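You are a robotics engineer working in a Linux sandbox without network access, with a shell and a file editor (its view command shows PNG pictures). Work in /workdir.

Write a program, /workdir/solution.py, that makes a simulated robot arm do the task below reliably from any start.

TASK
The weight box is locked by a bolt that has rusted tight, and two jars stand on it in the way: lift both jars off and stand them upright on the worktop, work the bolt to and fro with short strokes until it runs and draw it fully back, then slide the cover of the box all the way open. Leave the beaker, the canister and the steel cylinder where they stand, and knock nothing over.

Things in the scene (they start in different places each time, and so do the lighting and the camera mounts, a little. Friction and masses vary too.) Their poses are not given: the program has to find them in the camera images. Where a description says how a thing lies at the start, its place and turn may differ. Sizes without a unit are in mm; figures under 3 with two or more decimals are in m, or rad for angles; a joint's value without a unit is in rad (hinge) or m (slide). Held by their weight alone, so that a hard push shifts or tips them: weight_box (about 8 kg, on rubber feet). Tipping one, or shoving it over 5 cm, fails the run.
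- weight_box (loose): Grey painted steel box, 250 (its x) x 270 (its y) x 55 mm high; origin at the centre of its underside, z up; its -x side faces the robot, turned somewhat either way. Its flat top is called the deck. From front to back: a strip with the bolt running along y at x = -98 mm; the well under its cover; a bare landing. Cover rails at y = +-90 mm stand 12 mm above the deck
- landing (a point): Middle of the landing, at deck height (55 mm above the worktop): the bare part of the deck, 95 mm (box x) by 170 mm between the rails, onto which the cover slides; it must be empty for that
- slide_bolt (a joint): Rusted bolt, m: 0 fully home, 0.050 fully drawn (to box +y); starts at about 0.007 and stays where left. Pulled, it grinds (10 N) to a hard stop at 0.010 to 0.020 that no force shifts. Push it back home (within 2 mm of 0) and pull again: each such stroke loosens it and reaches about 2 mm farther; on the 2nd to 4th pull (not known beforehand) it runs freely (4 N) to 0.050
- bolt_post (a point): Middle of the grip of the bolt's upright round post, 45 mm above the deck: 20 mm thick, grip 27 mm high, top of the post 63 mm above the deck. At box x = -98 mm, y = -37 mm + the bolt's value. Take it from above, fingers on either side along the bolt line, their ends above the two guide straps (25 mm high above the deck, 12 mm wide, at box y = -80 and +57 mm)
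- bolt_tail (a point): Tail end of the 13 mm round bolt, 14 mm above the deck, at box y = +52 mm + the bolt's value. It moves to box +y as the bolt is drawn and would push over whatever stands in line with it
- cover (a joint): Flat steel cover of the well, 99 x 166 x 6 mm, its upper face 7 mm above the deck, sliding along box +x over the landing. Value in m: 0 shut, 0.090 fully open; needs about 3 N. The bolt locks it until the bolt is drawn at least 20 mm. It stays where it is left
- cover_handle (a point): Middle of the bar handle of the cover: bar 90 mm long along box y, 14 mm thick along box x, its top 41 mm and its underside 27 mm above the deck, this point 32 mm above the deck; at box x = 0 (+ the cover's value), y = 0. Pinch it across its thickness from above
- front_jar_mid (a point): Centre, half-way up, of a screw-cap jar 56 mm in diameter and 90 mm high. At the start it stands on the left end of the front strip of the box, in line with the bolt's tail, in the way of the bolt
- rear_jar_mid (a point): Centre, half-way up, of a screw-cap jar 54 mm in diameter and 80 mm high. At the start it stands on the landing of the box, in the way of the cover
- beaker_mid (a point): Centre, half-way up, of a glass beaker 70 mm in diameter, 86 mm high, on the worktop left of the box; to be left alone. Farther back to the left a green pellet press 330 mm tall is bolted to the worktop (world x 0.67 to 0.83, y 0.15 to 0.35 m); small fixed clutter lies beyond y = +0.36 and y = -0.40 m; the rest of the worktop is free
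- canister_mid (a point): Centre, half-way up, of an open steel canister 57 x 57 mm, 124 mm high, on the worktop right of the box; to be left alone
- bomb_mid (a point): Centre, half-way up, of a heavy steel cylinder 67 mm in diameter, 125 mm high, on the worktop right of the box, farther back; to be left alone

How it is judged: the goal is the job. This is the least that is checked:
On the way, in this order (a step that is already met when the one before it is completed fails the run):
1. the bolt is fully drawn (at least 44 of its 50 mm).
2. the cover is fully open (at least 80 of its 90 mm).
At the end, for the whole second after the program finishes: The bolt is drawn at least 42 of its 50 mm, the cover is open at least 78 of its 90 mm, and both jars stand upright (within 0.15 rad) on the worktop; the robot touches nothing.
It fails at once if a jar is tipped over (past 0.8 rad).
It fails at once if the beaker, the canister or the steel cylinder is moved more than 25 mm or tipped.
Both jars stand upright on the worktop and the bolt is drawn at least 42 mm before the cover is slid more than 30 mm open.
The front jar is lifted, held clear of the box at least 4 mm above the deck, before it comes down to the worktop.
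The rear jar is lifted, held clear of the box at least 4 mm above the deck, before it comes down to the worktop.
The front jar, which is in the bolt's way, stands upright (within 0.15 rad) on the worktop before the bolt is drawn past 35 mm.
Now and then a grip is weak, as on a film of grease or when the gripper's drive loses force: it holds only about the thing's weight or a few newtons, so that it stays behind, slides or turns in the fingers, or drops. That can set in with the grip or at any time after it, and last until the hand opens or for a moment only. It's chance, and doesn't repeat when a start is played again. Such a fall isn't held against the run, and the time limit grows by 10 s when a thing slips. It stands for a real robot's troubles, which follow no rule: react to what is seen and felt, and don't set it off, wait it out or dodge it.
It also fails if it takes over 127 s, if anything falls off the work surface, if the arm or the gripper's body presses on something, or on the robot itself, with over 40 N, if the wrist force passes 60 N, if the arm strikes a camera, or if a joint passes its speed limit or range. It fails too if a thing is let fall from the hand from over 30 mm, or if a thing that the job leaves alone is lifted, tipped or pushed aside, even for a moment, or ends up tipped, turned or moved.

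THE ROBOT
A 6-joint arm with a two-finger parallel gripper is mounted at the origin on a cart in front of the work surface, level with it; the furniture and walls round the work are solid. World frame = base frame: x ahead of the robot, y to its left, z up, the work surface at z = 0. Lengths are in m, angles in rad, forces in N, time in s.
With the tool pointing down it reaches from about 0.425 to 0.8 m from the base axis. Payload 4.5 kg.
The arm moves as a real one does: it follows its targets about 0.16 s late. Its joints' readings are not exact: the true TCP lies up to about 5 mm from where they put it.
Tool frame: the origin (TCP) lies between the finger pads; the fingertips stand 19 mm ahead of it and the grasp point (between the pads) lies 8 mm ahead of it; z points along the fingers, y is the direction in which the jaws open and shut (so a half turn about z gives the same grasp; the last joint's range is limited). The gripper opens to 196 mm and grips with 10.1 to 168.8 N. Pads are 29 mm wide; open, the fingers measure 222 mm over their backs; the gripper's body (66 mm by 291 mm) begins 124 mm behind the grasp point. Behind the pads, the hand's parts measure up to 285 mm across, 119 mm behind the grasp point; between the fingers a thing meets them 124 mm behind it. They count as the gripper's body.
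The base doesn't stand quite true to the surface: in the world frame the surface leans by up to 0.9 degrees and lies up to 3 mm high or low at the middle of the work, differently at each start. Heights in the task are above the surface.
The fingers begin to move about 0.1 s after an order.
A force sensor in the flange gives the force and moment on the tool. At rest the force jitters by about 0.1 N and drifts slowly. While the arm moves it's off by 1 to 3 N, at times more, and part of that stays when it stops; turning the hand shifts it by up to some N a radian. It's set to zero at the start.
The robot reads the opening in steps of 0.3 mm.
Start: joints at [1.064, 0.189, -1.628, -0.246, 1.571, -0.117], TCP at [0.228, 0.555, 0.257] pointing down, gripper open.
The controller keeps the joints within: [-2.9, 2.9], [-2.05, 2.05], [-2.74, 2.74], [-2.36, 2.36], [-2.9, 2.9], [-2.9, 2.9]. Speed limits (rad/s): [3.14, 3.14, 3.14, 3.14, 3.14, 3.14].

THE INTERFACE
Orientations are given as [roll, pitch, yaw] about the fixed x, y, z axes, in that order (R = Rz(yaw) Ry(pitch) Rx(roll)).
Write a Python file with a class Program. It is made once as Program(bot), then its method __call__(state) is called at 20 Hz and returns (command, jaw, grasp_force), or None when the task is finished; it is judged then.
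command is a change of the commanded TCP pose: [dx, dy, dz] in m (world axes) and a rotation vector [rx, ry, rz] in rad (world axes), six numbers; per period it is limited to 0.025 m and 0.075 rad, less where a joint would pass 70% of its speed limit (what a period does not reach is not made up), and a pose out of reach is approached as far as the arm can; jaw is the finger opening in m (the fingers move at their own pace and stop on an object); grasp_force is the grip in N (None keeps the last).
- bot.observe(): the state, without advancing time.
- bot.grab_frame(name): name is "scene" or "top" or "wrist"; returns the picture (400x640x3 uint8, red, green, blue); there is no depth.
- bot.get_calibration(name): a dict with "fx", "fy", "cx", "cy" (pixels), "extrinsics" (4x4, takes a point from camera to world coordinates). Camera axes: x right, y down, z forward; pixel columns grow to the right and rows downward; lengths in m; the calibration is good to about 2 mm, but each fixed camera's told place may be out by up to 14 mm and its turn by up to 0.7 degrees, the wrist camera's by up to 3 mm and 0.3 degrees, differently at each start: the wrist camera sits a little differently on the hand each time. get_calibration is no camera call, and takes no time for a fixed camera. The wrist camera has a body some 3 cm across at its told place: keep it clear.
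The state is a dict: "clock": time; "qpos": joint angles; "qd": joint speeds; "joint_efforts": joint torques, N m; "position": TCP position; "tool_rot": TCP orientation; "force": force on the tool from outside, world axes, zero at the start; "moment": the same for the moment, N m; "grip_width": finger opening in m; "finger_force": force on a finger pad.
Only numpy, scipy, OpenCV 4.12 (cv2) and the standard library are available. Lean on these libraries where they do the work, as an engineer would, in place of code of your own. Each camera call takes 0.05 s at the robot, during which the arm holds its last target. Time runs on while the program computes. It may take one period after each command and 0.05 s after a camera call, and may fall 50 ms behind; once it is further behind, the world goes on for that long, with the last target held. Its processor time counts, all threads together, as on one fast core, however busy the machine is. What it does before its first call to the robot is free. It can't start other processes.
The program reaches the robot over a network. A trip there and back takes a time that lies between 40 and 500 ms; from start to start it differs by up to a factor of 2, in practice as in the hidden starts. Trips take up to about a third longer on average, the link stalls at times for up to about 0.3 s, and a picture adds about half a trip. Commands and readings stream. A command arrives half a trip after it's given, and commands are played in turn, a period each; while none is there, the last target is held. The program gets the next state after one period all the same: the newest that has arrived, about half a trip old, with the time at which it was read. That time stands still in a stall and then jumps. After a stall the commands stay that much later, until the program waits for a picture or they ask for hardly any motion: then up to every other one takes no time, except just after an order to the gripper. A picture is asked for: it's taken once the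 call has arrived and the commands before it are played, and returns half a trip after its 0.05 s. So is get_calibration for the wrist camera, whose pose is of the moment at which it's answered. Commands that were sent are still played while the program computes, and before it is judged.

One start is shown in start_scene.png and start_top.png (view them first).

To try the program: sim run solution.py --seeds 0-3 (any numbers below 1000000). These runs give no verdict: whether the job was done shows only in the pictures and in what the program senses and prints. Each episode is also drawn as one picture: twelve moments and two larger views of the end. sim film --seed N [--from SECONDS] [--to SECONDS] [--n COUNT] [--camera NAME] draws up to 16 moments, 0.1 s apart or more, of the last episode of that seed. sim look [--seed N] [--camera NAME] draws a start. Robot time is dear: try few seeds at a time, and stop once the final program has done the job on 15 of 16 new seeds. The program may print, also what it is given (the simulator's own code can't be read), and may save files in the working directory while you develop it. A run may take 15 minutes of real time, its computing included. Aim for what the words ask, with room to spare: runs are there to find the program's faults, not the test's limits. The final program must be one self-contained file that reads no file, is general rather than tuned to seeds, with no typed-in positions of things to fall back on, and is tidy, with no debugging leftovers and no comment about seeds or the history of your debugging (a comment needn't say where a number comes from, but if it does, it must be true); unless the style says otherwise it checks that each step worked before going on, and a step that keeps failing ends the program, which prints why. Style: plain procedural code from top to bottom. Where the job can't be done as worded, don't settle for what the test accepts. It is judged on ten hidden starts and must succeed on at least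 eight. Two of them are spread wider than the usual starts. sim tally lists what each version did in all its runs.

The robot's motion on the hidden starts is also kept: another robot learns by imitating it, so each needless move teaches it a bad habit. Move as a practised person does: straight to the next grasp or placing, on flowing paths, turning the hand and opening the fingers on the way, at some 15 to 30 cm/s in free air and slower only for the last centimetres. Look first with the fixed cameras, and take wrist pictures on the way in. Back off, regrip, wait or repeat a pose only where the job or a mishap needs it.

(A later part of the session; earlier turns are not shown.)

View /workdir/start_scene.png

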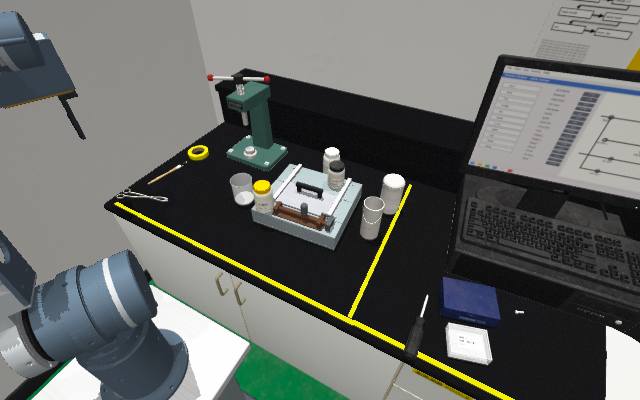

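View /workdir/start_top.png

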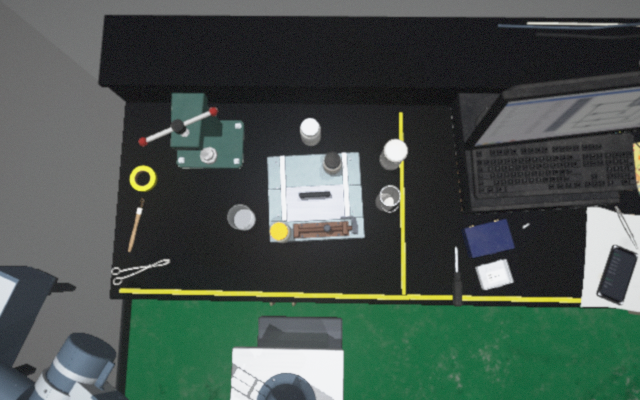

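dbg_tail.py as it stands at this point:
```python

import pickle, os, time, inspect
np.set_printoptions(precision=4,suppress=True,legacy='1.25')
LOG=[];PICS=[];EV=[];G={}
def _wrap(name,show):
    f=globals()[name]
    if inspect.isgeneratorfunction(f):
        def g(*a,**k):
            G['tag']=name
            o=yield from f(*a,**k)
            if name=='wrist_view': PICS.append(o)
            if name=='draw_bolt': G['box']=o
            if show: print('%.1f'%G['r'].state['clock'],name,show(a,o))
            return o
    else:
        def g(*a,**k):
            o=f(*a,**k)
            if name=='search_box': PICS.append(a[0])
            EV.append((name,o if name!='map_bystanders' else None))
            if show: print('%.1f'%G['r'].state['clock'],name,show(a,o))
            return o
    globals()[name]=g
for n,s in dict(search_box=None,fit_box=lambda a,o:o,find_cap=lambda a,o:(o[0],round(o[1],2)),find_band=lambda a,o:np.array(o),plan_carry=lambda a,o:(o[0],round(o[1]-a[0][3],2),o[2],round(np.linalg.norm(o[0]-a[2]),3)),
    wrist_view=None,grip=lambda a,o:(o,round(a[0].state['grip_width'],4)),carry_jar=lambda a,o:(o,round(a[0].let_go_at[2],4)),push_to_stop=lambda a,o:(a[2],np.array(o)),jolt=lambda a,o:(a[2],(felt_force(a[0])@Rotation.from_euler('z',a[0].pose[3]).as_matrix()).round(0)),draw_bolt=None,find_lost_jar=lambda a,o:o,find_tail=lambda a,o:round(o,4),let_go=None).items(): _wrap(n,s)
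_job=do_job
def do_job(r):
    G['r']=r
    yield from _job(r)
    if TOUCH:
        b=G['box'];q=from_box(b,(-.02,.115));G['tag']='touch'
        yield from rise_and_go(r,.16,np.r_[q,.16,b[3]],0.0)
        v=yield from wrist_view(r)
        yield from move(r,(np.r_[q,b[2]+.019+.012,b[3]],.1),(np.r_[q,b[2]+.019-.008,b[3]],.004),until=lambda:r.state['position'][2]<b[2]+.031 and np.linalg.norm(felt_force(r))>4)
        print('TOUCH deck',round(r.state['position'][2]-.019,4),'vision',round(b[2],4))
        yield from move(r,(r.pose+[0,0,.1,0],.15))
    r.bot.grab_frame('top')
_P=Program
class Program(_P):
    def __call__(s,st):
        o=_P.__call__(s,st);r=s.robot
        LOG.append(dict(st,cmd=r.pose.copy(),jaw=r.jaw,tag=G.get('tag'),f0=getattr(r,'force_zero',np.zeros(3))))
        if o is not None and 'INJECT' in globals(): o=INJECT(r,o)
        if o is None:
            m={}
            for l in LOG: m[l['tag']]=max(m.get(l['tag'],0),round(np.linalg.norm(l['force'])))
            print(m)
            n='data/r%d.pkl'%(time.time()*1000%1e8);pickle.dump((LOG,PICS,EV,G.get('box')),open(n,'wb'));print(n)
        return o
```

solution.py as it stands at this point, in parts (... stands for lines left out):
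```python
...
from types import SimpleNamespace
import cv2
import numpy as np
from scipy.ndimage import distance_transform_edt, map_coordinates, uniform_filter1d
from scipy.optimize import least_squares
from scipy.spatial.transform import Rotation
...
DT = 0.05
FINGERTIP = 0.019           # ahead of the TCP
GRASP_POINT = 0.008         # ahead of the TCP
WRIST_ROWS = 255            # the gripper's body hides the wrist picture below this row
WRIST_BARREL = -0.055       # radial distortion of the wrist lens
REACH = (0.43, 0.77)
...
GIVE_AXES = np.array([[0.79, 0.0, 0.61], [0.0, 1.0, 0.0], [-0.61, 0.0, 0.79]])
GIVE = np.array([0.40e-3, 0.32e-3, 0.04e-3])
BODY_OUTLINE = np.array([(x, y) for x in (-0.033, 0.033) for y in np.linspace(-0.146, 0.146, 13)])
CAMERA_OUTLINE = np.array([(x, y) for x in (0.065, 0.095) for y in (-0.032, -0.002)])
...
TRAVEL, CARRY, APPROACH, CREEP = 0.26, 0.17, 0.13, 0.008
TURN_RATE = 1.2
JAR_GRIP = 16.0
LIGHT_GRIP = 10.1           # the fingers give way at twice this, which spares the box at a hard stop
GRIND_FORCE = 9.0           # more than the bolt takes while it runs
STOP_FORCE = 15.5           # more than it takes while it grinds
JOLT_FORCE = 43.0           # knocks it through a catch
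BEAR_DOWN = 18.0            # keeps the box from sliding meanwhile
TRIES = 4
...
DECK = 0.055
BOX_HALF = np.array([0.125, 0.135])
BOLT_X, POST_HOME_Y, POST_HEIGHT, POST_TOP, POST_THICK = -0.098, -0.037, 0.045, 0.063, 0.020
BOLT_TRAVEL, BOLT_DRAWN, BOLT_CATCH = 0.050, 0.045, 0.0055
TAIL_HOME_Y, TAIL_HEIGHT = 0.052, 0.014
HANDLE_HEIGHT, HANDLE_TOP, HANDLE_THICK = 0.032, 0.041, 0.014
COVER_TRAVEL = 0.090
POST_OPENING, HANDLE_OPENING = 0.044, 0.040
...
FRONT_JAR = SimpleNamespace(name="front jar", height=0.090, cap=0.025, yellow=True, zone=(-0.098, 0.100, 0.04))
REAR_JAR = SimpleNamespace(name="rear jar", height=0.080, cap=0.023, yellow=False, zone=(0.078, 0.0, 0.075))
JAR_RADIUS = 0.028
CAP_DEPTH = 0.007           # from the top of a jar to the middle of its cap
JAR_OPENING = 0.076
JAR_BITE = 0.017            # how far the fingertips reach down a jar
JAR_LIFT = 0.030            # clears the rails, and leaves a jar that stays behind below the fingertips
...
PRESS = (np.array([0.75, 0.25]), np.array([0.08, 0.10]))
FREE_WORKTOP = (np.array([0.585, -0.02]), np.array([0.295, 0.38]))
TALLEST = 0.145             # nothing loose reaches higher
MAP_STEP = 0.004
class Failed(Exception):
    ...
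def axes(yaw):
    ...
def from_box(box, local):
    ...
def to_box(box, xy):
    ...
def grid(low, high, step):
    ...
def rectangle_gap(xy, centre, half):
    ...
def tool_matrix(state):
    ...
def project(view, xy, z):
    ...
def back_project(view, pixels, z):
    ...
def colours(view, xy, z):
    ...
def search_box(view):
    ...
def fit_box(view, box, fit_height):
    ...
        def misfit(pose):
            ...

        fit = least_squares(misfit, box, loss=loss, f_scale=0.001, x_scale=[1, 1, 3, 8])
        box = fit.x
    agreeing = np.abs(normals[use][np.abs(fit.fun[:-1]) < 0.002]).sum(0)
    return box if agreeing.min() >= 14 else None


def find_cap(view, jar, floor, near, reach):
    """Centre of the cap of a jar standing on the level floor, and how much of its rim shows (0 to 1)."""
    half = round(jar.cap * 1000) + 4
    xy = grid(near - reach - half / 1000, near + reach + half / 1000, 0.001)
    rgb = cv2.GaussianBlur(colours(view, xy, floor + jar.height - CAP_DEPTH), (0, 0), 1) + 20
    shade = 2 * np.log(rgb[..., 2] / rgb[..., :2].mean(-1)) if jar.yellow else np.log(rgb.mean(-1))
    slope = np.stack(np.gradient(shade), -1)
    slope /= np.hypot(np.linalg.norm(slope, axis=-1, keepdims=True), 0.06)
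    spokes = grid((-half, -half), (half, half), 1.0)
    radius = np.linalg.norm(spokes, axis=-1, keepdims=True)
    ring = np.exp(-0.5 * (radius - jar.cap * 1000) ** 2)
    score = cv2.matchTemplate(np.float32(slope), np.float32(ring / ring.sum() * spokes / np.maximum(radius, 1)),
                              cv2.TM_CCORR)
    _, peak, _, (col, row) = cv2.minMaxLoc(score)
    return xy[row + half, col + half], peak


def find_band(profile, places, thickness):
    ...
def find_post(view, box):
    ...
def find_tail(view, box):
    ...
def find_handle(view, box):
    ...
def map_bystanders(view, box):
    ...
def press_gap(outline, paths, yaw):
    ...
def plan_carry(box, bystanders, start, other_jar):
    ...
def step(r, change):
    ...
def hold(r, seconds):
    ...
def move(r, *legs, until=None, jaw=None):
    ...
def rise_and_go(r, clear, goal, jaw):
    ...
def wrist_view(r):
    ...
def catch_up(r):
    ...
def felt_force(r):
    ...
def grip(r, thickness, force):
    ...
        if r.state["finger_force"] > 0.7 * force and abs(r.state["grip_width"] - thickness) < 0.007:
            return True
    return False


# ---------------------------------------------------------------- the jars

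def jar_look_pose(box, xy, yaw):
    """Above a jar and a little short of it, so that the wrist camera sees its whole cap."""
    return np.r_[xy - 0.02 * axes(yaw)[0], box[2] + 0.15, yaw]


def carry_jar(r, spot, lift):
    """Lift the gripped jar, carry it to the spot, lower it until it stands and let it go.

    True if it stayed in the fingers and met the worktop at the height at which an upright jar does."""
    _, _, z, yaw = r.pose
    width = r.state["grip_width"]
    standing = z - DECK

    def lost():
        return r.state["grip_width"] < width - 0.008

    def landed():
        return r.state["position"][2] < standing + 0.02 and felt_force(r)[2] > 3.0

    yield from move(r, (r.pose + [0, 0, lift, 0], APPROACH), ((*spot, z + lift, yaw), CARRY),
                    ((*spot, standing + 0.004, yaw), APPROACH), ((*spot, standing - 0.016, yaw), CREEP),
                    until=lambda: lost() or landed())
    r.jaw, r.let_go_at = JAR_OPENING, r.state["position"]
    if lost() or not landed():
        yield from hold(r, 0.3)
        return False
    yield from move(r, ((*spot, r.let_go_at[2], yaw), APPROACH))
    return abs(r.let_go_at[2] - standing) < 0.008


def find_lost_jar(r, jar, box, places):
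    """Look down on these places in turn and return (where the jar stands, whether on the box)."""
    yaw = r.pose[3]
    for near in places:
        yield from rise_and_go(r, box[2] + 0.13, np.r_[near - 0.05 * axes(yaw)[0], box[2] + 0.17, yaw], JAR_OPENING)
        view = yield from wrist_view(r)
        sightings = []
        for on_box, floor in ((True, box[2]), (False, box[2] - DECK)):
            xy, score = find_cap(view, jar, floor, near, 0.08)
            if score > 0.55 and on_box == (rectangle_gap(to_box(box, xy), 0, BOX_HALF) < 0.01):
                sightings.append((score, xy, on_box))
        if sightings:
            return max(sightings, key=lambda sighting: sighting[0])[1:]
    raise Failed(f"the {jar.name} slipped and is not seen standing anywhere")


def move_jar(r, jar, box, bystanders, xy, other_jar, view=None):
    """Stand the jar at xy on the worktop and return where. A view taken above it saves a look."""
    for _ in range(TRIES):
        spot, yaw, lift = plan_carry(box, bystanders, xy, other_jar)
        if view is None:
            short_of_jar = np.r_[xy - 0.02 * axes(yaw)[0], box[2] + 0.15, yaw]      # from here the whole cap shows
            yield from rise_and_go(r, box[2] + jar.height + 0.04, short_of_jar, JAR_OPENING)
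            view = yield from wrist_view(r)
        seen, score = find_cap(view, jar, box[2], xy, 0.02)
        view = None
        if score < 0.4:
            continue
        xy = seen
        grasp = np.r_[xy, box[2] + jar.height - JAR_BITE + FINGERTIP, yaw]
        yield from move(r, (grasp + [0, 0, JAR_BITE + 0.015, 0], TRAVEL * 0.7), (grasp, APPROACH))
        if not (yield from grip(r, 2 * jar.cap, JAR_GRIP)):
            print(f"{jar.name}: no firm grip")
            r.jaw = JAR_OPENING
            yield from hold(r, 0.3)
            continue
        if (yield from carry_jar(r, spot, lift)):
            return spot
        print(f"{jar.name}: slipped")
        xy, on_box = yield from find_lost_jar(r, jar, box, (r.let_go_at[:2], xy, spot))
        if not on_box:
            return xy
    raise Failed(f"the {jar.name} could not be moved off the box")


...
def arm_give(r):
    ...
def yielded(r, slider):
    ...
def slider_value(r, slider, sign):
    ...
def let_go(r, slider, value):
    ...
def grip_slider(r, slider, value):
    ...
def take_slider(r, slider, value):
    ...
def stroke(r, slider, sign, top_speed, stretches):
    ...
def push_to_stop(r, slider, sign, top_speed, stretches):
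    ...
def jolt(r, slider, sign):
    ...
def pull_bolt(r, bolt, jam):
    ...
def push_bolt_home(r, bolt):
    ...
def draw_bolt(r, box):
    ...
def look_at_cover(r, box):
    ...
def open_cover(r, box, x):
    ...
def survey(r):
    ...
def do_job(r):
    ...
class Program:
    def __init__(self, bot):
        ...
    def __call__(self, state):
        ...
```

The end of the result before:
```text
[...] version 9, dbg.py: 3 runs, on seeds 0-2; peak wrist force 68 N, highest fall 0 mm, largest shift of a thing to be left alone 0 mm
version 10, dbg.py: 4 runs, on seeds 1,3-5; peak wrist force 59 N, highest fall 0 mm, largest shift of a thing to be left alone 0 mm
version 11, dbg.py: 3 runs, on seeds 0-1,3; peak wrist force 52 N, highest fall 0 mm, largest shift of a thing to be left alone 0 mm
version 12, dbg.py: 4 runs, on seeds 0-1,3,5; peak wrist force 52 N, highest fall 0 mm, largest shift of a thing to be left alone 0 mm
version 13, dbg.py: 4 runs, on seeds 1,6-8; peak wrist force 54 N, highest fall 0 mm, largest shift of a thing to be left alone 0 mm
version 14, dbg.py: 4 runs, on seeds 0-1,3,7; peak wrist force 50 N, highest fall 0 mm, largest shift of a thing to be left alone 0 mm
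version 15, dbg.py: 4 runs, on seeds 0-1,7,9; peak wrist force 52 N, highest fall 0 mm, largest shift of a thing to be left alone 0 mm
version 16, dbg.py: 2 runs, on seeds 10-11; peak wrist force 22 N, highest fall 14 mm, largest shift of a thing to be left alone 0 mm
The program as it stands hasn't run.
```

```bash
cd /workdir && cat > lj.py <<'E'
import pickle,cv2,numpy as np,sys
from solution import *
ims=[]
for f in ['data/r21913489.pkl','data/r21915139.pkl']:
    LOG,PICS,EV,box=pickle.load(open(f,'rb'))
    ims.append(np.hstack([PICS[i]['image'] for i in (-3,-2,-1)]))
cv2.imwrite('a.png',np.vstack(ims)[...,::-1])
E
python3 lj.py
```

View /workdir/a.png

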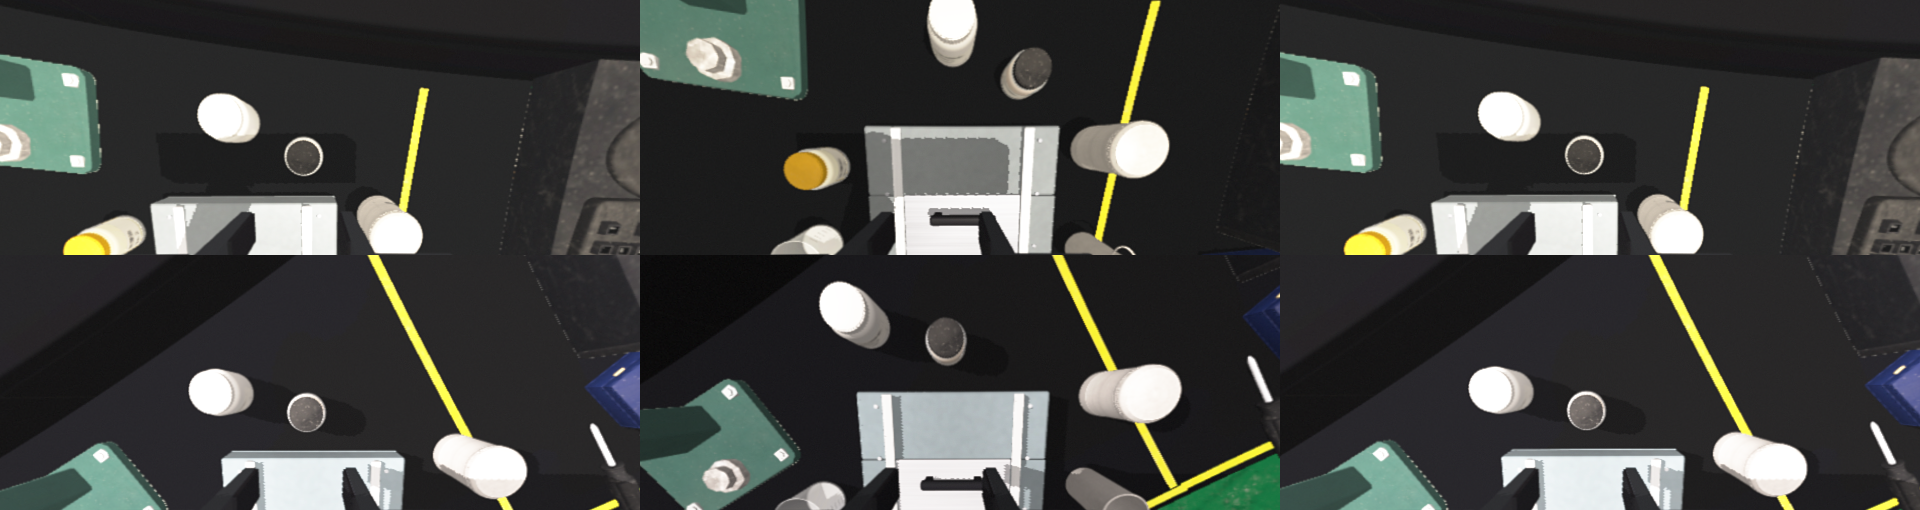

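```bash
cd /workdir && cat > lj.py <<'E'
import pickle,cv2,numpy as np,sys
from solution import *
import copy
for f in ['data/r21913489.pkl','data/r21915139.pkl']:
    LOG,PICS,EV,box=pickle.load(open(f,'rb'))
    box=[o for n,o in EV if n=='fit_box'][-1]
    for i in (-3,-2,-1):
        v=PICS[i];near=v['extrinsics'][:2,3]
        for fl in (box[2],box[2]-DECK):
          out=[]
          for cap in (.020,.021,.022,.023,.024):
            j=copy.copy(REAR_JAR);j.cap=cap
            xy,s=find_cap(v,j,fl,near,.11)
            out.append((xy.round(3).tolist(),round(s,2)))
          print(i,round(fl,3),out)
E
python3 lj.py
```

```text
-3 0.054 [([0.753, -0.198], 0.34), ([0.744, -0.115], 0.31), ([0.728, -0.256], 0.31), ([0.729, -0.255], 0.3), ([0.73, -0.254], 0.28)]
-3 -0.001 [([0.737, -0.156], 0.71), ([0.738, -0.156], 0.87), ([0.738, -0.156], 0.85), ([0.738, -0.156], 0.5), ([0.75, -0.203], 0.31)]
-2 0.054 [([0.543, -0.114], 0.37), ([0.546, -0.11], 0.35), ([0.545, -0.11], 0.36), ([0.544, -0.109], 0.36), ([0.543, -0.108], 0.35)]
-2 -0.001 [([0.733, -0.151], 0.43), ([0.734, -0.151], 0.48), ([0.735, -0.152], 0.49), ([0.691, -0.172], 0.34), ([0.692, -0.176], 0.34)]
-1 0.054 [([0.726, -0.258], 0.31), ([0.728, -0.257], 0.3), ([0.729, -0.256], 0.3), ([0.741, -0.114], 0.29), ([0.708, -0.13], 0.29)]
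-1 -0.001 [([0.739, -0.156], 0.73), ([0.739, -0.156], 0.89), ([0.739, -0.157], 0.85), ([0.739, -0.157], 0.5), ([0.72, -0.272], 0.29)]
-3 0.052 [([0.721, -0.112], 0.34), ([0.722, -0.113], 0.38), ([0.723, -0.113], 0.4), ([0.723, -0.112], 0.36), ([0.725, -0.112], 0.3)]
-3 -0.003 [([0.689, -0.138], 0.53), ([0.687, -0.137], 0.69), ([0.687, -0.137], 0.69), ([0.688, -0.137], 0.37), ([0.725, -0.104], 0.33)]
-2 0.052 [([0.538, -0.204], 0.36), ([0.538, -0.205], 0.37), ([0.701, -0.098], 0.37), ([0.533, -0.204], 0.36), ([0.532, -0.204], 0.35)]
-2 -0.003 [([0.683, -0.136], 0.47), ([0.685, -0.136], 0.54), ([0.685, -0.136], 0.53), ([0.53, -0.223], 0.35), ([0.523, -0.22], 0.35)]
-1 0.052 [([0.721, -0.111], 0.33), ([0.723, -0.113], 0.38), ([0.724, -0.113], 0.4), ([0.724, -0.112], 0.36), ([0.605, -0.257], 0.3)]
-1 -0.003 [([0.69, -0.138], 0.52), ([0.689, -0.137], 0.72), ([0.689, -0.137], 0.73), ([0.689, -0.137], 0.39), ([0.727, -0.105], 0.34)]
```

```bash
cd /workdir && python3 - <<'E'
s=open('solution.py').read()
def rep(a,b):
    global s
    assert s.count(a)==1,a
    s=s.replace(a,b)
rep('''def find_cap(view, jar, floor, near, reach):
    """Centre of the cap of a jar standing on the level floor, and how much of its rim shows (0 to 1)."""
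''','''def find_cap(view, jar, floor, near, reach, inset=0.0):
    """Centre of the cap of a jar standing on the level floor, and how much of its rim shows (0 to 1)."""
''')
rep("(radius - jar.cap * 1000)","(radius - (jar.cap - inset) * 1000)")
a=s.index("def jar_look_pose");b=s.index("def carry_jar")
s=s[:a]+s[b:]
rep('''return (where the jar stands, whether on the box)."""''','''return (where the jar stands, whether on the box, the view)."""''')
rep('''            xy, score = find_cap(view, jar, floor, near, 0.08)
''','''            # On the dark worktop a dark cap shows only as the inside of the jar's thin, bright shoulder.
            xy, score = find_cap(view, jar, floor, near, 0.08, 0.0 if on_box or jar.yellow else 0.0015)
''')
rep("sightings.append((score, xy, on_box))","sightings.append((score, xy, on_box, view))")
rep("xy, on_box = yield from find_lost_jar","xy, on_box, view = yield from find_lost_jar")
rep('''            short_of_jar = np.r_[xy - 0.02 * axes(yaw)[0], box[2] + 0.15, yaw]      # from here the whole cap shows
''','''            short_of_jar = np.r_[xy - 0.02 * axes(yaw)[0], box[2] + 0.15, yaw]      # the whole cap shows from here
''')
open('solution.py','w').write(s)
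E
sed -i 's/find_lost_jar=lambda a,o:o,/find_lost_jar=lambda a,o:o[:2],/' dbg_tail.py
(cat solution.py; echo TOUCH=0; cat dbg_tail.py inj.py) > dbg.py; sim run dbg.py --seeds 10-11 | tee o.txt
```

```text
seed 10: ran (87.57 s, 0.05 s of it while the program computed)
  peaks (forces smoothed over 0.04 s; joint_speed as a share of its limit): {'wrist_N': 37.11, 'joint_speed': 0.36}
  printed:
    0.0 fit_box [ 0.5406 -0.0897  0.055   0.1078]
    0.0 find_cap (array([ 0.4344, -0.0039]), 0.95)
    0.0 find_cap (array([ 0.6121, -0.0333]), 0.78)
    4.0 fit_box [ 0.5378 -0.0924  0.0541  0.111 ]
    4.0 plan_carry (array([0.5713, 0.1131]), 0.0, 0.03, 0.184)
    4.0 find_cap (array([ 0.4283, -0.0069]), 0.97)
    5.3 grip (True, 0.0491)
    6.5 carry_jar (False, 0.1749)
    front jar: slipped
    8.0 find_cap (array([ 0.4282, -0.0046]), 0.94)
    8.0 find_cap (array([ 0.4222, -0.0056]), 0.63)
    8.0 find_lost_jar (array([ 0.4282, -0.0046]), True)
    8.0 plan_carry (array([0.5782, 0.1154]), 0.0, 0.03, 0.192)
    8.0 find_cap (array([ 0.4282, -0.0046]), 0.94)
    9.5 grip (True, 0.0491)
    13.2 carry_jar (True, 0.0903)
    13.2 plan_carry (array([ 0.7392, -0.1558]), 0.0, 0.03, 0.177)
    15.3 find_cap (array([ 0.6082, -0.0348]), 0.92)
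    16.7 grip (True, 0.0463)
    18.2 carry_jar (False, 0.1682)
    rear jar: slipped
    19.7 find_cap (array([ 0.6139, -0.0577]), 0.92)
    19.7 find_cap (array([ 0.5959, -0.0547]), 0.42)
    19.7 find_lost_jar (array([ 0.6139, -0.0577]), True)
    19.7 plan_carry (array([ 0.7339, -0.1577]), 0.0, 0.03, 0.156)
    19.7 find_cap (array([ 0.6139, -0.0577]), 0.92)
    21.2 grip (True, 0.0463)
    24.8 carry_jar (True, 0.0794)
    rear jar: slipped
    26.6 find_cap (array([ 0.7053, -0.1307]), 0.3)
    26.6 find_cap (array([ 0.7353, -0.1557]), 0.9)
    26.6 find_lost_jar (array([ 0.7353, -0.1557]), False)
    28.6 fit_box [ 0.5368 -0.0893  0.055   0.1152]
    28.6 find_band [-0.032   0.3364]
    30.0 grip (True, 0.0196)
    bolt: weak grip
    33.2 grip (True, 0.0196)
    34.1 push_to_stop (1, array([0.0087, 0.0004]))
    35.5 jolt (1, array([ -2., -20.,  14.]))
    bolt: weak grip
    38.2 grip (True, 0.0196)
    39.1 push_to_stop (-1, array([-0.0023,  0.0023]))
    bolt: weak grip
    41.9 grip (True, 0.0196)
    43.9 push_to_stop (1, array([0.0167, 0.0033]))
    45.3 jolt (1, array([ -0., -20.,  12.]))
    bolt: weak grip
    48.1 grip (True, 0.0196)
    48.7 push_to_stop (-1, array([0.0016, 0.0033]))
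    bolt: weak grip
    51.5 grip (True, 0.0196)
    53.3 push_to_stop (1, array([0.0191, 0.0033]))
    54.7 jolt (1, array([ -0., -16.,  12.]))
    bolt: weak grip
    57.4 grip (True, 0.0196)
    58.1 push_to_stop (-1, array([0.0019, 0.0034]))
    bolt: weak grip
    60.8 grip (True, 0.0196)
    62.4 push_to_stop (1, array([0.0212, 0.0034]))
    63.9 jolt (1, array([ -0., -20.,  13.]))
    bolt: weak grip
    66.6 grip (True, 0.0196)
    67.1 push_to_stop (-1, array([0.0076, 0.0007]))
    68.6 jolt (-1, array([  8.,   9., -13.]))
    69.5 push_to_stop (-1, array([0.002 , 0.0003]))
    bolt: weak grip
    72.3 grip (True, 0.0196)
    75.7 push_to_stop (1, array([0.0499, 0.0003]))
    78.7 fit_box [ 0.5337 -0.0905  0.053   0.0865]
    78.7 find_band [0.003  1.2568]
    78.7 find_tail 0.049
    80.1 grip (True, 0.014)
    cover: weak grip
    83.2 grip (True, 0.0143)
    84.2 push_to_stop (1, array([0.0917, 0.0001]))
    done: both jars are on the worktop, the bolt is drawn and the cover is open
    {None: 3, 'wrist_view': 4, 'grip': 26, 'carry_jar': 18, 'find_lost_jar': 5, 'draw_bolt': 5, 'push_to_stop': 30, 'let_go': 30, 'jolt': 34}
    data/r22158002.pkl
seed 11: ran (67.21 s, 0.2 s of it while the program computed)
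  peaks (forces smoothed over 0.04 s; joint_speed as a share of its limit): {'wrist_N': 52.05, 'joint_speed': 0.4}
  printed:
    0.0 fit_box [ 0.5117 -0.0451  0.055  -0.5531]
    0.0 find_cap (array([0.4838, 0.0995]), 0.96)
    0.0 find_cap (array([ 0.5911, -0.0801]), 0.74)
    3.7 fit_box [ 0.5224 -0.0461  0.052  -0.5645]
    3.7 plan_carry (array([0.4162, 0.1388]), 0.0, 0.03, 0.089)
    3.7 find_cap (array([0.4932, 0.0988]), 0.97)
    5.1 grip (True, 0.0476)
    6.2 carry_jar (False, 0.172)
    front jar: slipped
    7.4 find_cap (array([0.4919, 0.0985]), 0.96)
    7.4 find_cap (array([0.4909, 0.1015]), 0.72)
    7.4 find_lost_jar (array([0.4919, 0.0985]), True)
    7.4 plan_carry (array([0.4219, 0.1485]), 0.0, 0.03, 0.086)
    7.4 find_cap (array([0.4919, 0.0985]), 0.96)
    9.1 grip (True, 0.0476)
    11.6 carry_jar (True, 0.0945)
    11.6 plan_carry (array([ 0.6913, -0.132 ]), 0.0, 0.03, 0.103)
    14.1 find_cap (array([ 0.6033, -0.079 ]), 0.88)
    15.5 grip (True, 0.046)
    16.9 carry_jar (False, 0.1667)
    rear jar: slipped
    18.5 find_cap (array([ 0.6087, -0.0856]), 0.89)
    18.5 find_cap (array([ 0.6037, -0.0816]), 0.39)
    18.5 find_lost_jar (array([ 0.6087, -0.0856]), True)
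    18.5 plan_carry (array([ 0.6887, -0.1356]), 0.0, 0.03, 0.094)
    18.5 find_cap (array([ 0.6087, -0.0856]), 0.89)
    20.0 grip (True, 0.046)
    23.0 carry_jar (True, 0.0807)
    rear jar: slipped
    24.7 find_cap (array([ 0.7234, -0.1126]), 0.36)
    24.7 find_cap (array([ 0.6884, -0.1366]), 0.73)
    24.7 find_lost_jar (array([ 0.6884, -0.1366]), False)
    26.6 fit_box [ 0.5231 -0.0432  0.0491 -0.559 ]
    26.6 find_band [-0.0305  0.3545]
    28.0 grip (True, 0.0196)
    bolt: weak grip
    31.1 grip (True, 0.0196)
    32.4 push_to_stop (1, array([0.0192, 0.0006]))
    33.9 jolt (1, array([  7., -21.,  -6.]))
    bolt: weak grip
    36.6 grip (True, 0.0196)
    37.5 push_to_stop (-1, array([0.0015, 0.0047]))
    bolt: weak grip
    40.2 grip (True, 0.0196)
    41.3 push_to_stop (1, array([0.0187, 0.0033]))
    42.7 jolt (1, array([  4., -20.,  -4.]))
    bolt: weak grip
    45.8 grip (True, 0.0196)
    46.8 push_to_stop (-1, array([0.0001, 0.0027]))
    bolt: weak grip
    49.5 grip (True, 0.0196)
    50.5 push_to_stop (1, array([0.0207, 0.0033]))
    52.0 jolt (1, array([ 13.,  -5., -17.]))
    bolt: weak grip
    54.6 grip (True, 0.0196)
    55.7 push_to_stop (1, array([0.0504, 0.0002]))
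    58.7 fit_box [ 0.526  -0.0458  0.0463 -0.558 ]
    58.7 find_band [-0.0005  1.3054]
    58.7 find_tail 0.049
    60.0 grip (True, 0.014)
    cover: weak grip
    63.0 grip (True, 0.014)
    63.9 push_to_stop (1, array([0.0895, 0.0002]))
    done: both jars are on the worktop, the bolt is drawn and the cover is open
    {None: 4, 'wrist_view': 5, 'grip': 28, 'carry_jar': 28, 'find_lost_jar': 5, 'draw_bolt': 4, 'push_to_stop': 32, 'let_go': 29, 'jolt': 57}
    data/r22129593.pkl
seed 10 drawn, picture: /workdir/pics/film_54_10.png
seed 11 drawn, picture: /workdir/pics/film_54_11.png
2 run
```

```bash
cd /workdir && cat lg2.py; python3 st.py $(grep -o 'data/r.*pkl' o.txt); python3 - <<'E'
import pickle,numpy as np
from scipy.spatial.transform import Rotation as R
np.set_printoptions(precision=1,suppress=True,linewidth=200)
LOG,_,_,box=pickle.load(open('/workdir/data/r22129593.pkl','rb'))
M=R.from_euler('z',box[3]).as_matrix()
for i,l in enumerate(LOG):
    if np.linalg.norm(l['force'])>36: print(round(l['clock'],2),l['tag'],l['force']@M,round(np.linalg.norm(l['force'])),round(l['grip_width']*1000,1),round(l['finger_force'],1),(l['position']@M*1000))
E
```

View /workdir/pics/film_54_11.png

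```text
from solution import *
import pickle,sys
log,pics,ev,b=pickle.load(open(sys.argv[1],'rb'));b=b if b is not None else [o for n,o in ev if n=='fit_box' and o is not None][-1]
M=Rotation.from_euler('z',b[3]).as_matrix();o=b[:3];t0,t1=map(float,sys.argv[2:4])
last=None
for l in log:
    p=(l['position']-o)@M*1e3;F=(l['force']-l['f0'])@M;w=l['grip_width']*1e3;v=p[1]+37+np.sign(F[1])*(w-19.6)/2
    if t0<=l['clock']<=t1 and (last is None or abs(v-last[0])>.25 or abs(F[1]-last[1])>1.5):
        last=(v,F[1]);print('%.2f v%5.1f c%5.1f F %4.0f %5.1f %4.0f w%.1f ff%.1f'%(l['clock'],v,((l['cmd'][:3]-o)@M)[1]*1e3+37,F[0],-F[1],F[2],w,l['finger_force']))
33.29 jolt [-13.3 -39.   13.4] 43 27.1 19.8 [368.6 227.9 104.6]
33.34 jolt [-26.4 -39.1  29.9] 56 21.8 20.0 [368.9 225.8 104.3]
33.54 jolt [ -7.7 -41.9   6.7] 43 23.6 19.8 [369.  226.9 104.5]
33.59 jolt [-18.  -39.5  19.6] 48 20.2 19.9 [369.2 225.3 104.2]
42.09 jolt [-15.8 -39.7  15.4] 45 26.1 20.1 [368.7 227.9 104.7]
42.14 jolt [-27.8 -39.   30. ] 57 21.8 20.0 [369.  225.9 104.3]
42.34 jolt [ -6.  -40.3   4.2] 41 22.4 18.0 [369.1 227.  104.5]
51.34 jolt [-16.3 -40.7  15.9] 47 26.4 20.2 [368.7 230.1 104.6]
51.39 jolt [-27.6 -39.2  30.9] 57 22.1 20.0 [369.  228.1 104.3]
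51.59 jolt [ -6.9 -39.3   3.9] 40 22.4 18.0 [369.1 229.2 104.5]
```

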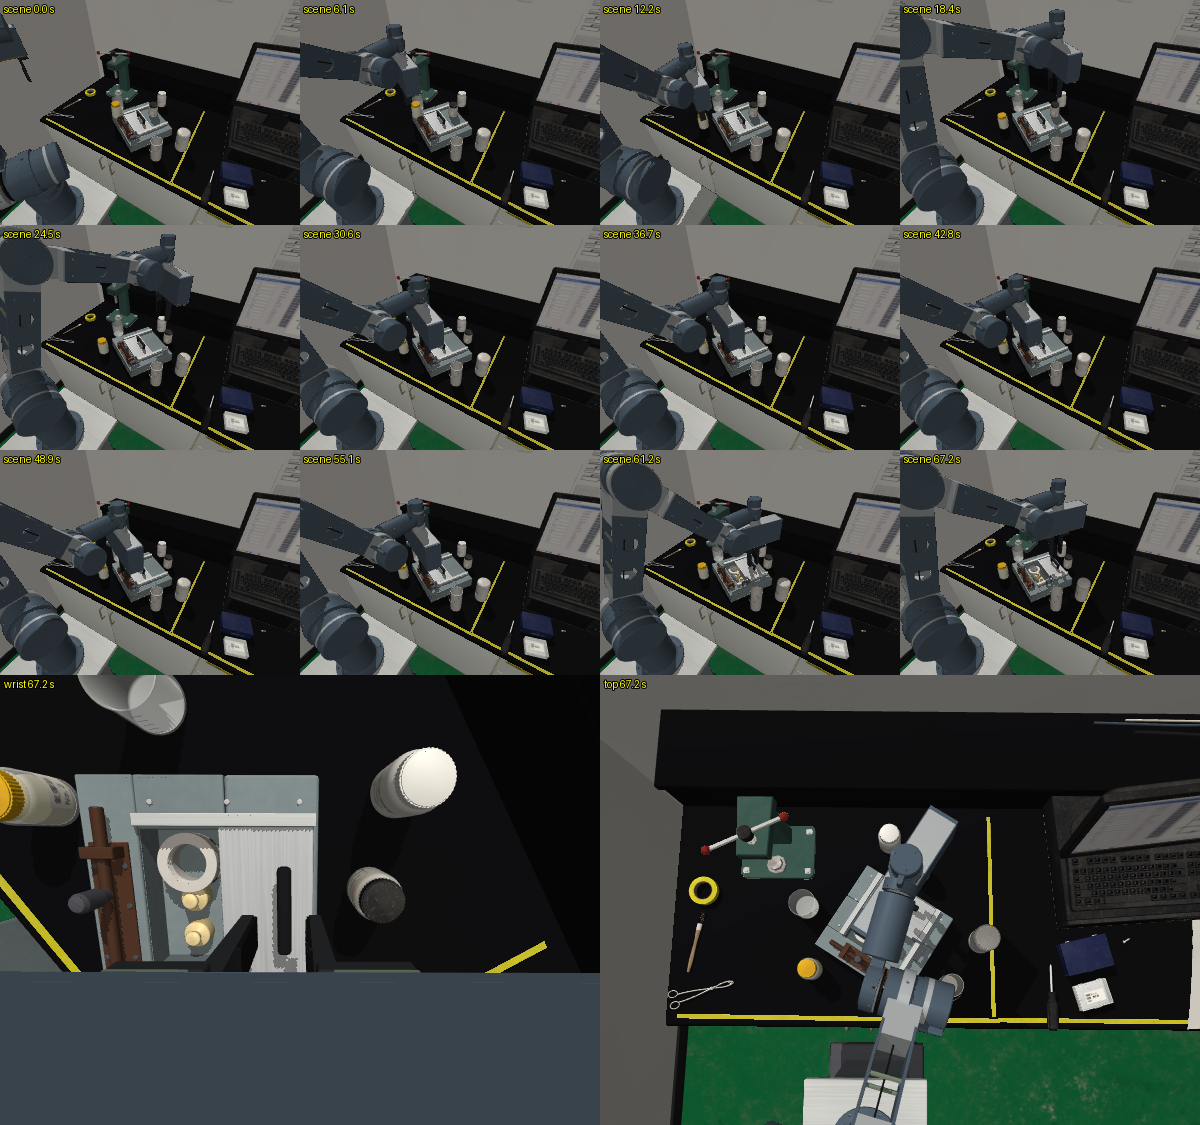

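```bash
cd /workdir && python3 - <<'E'
import pickle,numpy as np
from scipy.spatial.transform import Rotation as R
np.set_printoptions(precision=1,suppress=True,linewidth=200)
LOG,_,_,box=pickle.load(open('/workdir/data/r22129593.pkl','rb'))
M=R.from_euler('z',box[3]).as_matrix()
for i,l in enumerate(LOG):
    if 41.1<l['clock']<42.8: print(round(l['clock'],2),l['tag'],l['force']@M,round(np.linalg.norm(l['force'])),round(l['grip_width']*1000,1),round(l['finger_force'],1),(l['position']@M*1000),l['cmd'][:3]@M*1000,l['f0'])
E
```

```text
41.14 grip [ -9.6 -11.7   9.1] 18 19.6 10.1 [368.6 223.7 104.8] [368.4 228.9 104.1] [-1.2  2.3  0.3]
41.19 grip [-10.9 -13.7  10.9] 21 19.6 10.1 [368.6 223.8 104.7] [368.4 229.3 104.1] [-1.2  2.3  0.3]
41.24 grip [-12.7 -15.4  12.9] 24 19.6 10.1 [368.7 223.9 104.7] [368.4 229.7 104.1] [-1.2  2.3  0.3]
41.29 jolt [-13.4 -17.1  14.4] 26 19.6 10.1 [368.7 223.9 104.6] [368.4 229.8 104.1] [-1.2  2.3  0.3]
41.34 jolt [-14.5 -18.4  15.8] 28 19.6 10.1 [368.7 224.  104.6] [368.4 230.2 104.2] [-1.2  2.3  0.3]
41.39 jolt [-15.4 -19.6  16.8] 30 19.9 10.1 [368.8 224.1 104.5] [368.4 230.8 104.4] [-1.2  2.3  0.3]
41.44 jolt [-15.4 -19.   16.8] 30 20.5 10.1 [368.8 224.4 104.5] [368.3 231.6 104.6] [-1.2  2.3  0.3]
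41.49 jolt [-15.4 -19.3  16.5] 30 21.1 10.1 [368.8 224.8 104.5] [368.3 232.4 104.9] [-1.2  2.3  0.3]
41.54 jolt [-16.  -19.4  16.6] 30 22.1 10.1 [368.8 225.2 104.5] [368.3 233.  105. ] [-1.2  2.3  0.3]
41.59 jolt [-15.3 -19.1  16.7] 30 22.7 10.1 [368.8 225.6 104.5] [368.3 233.3 105.1] [-1.2  2.3  0.3]
41.64 jolt [-15.2 -19.4  16.1] 29 23.3 10.1 [368.8 225.9 104.5] [368.3 233.4 105.2] [-1.2  2.3  0.3]
41.69 jolt [-14.7 -19.5  15.5] 29 23.9 10.1 [368.8 226.2 104.5] [368.3 233.4 105.2] [-1.2  2.3  0.3]
41.74 jolt [-13.8 -19.7  14.1] 28 24.6 10.1 [368.7 226.5 104.5] [368.3 233.4 105.2] [-1.2  2.3  0.3]
41.79 jolt [-12.  -19.6  11.5] 26 25.2 10.1 [368.7 226.9 104.6] [368.3 233.4 105.2] [-1.2  2.3  0.3]
41.84 jolt [-10.2 -19.5   8.6] 24 26.1 10.1 [368.7 227.3 104.6] [368.3 233.4 105.2] [-1.2  2.3  0.3]
41.89 jolt [ -8.4 -19.1   6.5] 22 27.1 10.1 [368.6 227.8 104.7] [368.3 233.4 105.2] [-1.2  2.3  0.3]
41.94 jolt [ -7.  -19.    4.7] 21 27.7 10.1 [368.6 228.2 104.7] [368.3 233.4 105.2] [-1.2  2.3  0.3]
41.99 jolt [ -6.3 -19.3   3.1] 21 28.3 10.1 [368.6 228.4 104.7] [368.3 233.4 105.2] [-1.2  2.3  0.3]
42.04 jolt [ -5.7 -19.2   2.4] 20 28.6 10.1 [368.6 228.6 104.7] [368.3 233.4 105.2] [-1.2  2.3  0.3]
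42.09 jolt [-15.8 -39.7  15.4] 45 26.1 20.1 [368.7 227.9 104.7] [368.3 233.4 105.2] [-1.2  2.3  0.3]
42.14 jolt [-27.8 -39.   30. ] 57 21.8 20.0 [369.  225.9 104.3] [368.3 233.4 105.2] [-1.2  2.3  0.3]
42.19 jolt [  0.9 -17.4  -0.1] 17 23.0 10.0 [369.  226.3 104.4] [368.3 233.4 105.2] [-1.2  2.3  0.3]
42.24 jolt [  3.1 -17.9  -5.7] 19 25.5 9.9 [368.9 227.6 104.6] [368.3 233.4 105.2] [-1.2  2.3  0.3]
42.29 jolt [  2.6 -19.3  -4. ] 20 25.5 10.1 [368.9 227.6 104.6] [368.3 233.4 105.2] [-1.2  2.3  0.3]
42.34 jolt [ -6.  -40.3   4.2] 41 22.4 18.0 [369.1 227.  104.5] [368.3 233.4 105.2] [-1.2  2.3  0.3]
42.39 jolt [ -5.4 -25.7   5.1] 27 19.3 19.7 [369.1 226.7 104.5] [368.3 233.4 105.2] [-1.2  2.3  0.3]
42.44 jolt [ -1.1 -18.    0.6] 18 20.2 10.0 [369.1 227.  104.5] [368.3 233.4 105.2] [-1.2  2.3  0.3]
42.49 jolt [  2.1 -18.5  -4.1] 19 21.5 10.0 [369.  227.7 104.6] [368.3 233.4 105.2] [-1.2  2.3  0.3]
42.54 jolt [  2.  -19.1  -4.3] 20 21.5 10.1 [369.  227.7 104.6] [368.3 233.4 105.2] [-1.2  2.3  0.3]
42.59 jolt [  1.9 -19.3  -4.1] 20 21.5 10.1 [369.  227.7 104.6] [368.3 233.4 105.2] [-1.2  2.3  0.3]
42.64 jolt [  1.9 -18.9  -4. ] 19 21.5 10.1 [369.  227.7 104.6] [368.3 233.4 105.2] [-1.2  2.3  0.3]
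42.69 jolt [  1.7 -19.2  -4. ] 20 21.5 10.1 [369.  227.7 104.6] [368.3 233.4 105.2] [-1.2  2.3  0.3]
42.74 push_to_stop [  2.1 -19.1  -4. ] 20 21.5 10.1 [369.  227.7 104.6] [368.4 232.4 104.1] [-1.2  2.3  0.3]
42.79 push_to_stop [  2.1 -19.2  -3.9] 20 21.5 10.1 [369.  227.7 104.6] [368.4 230.4 104.1] [-1.2  2.3  0.3]
```

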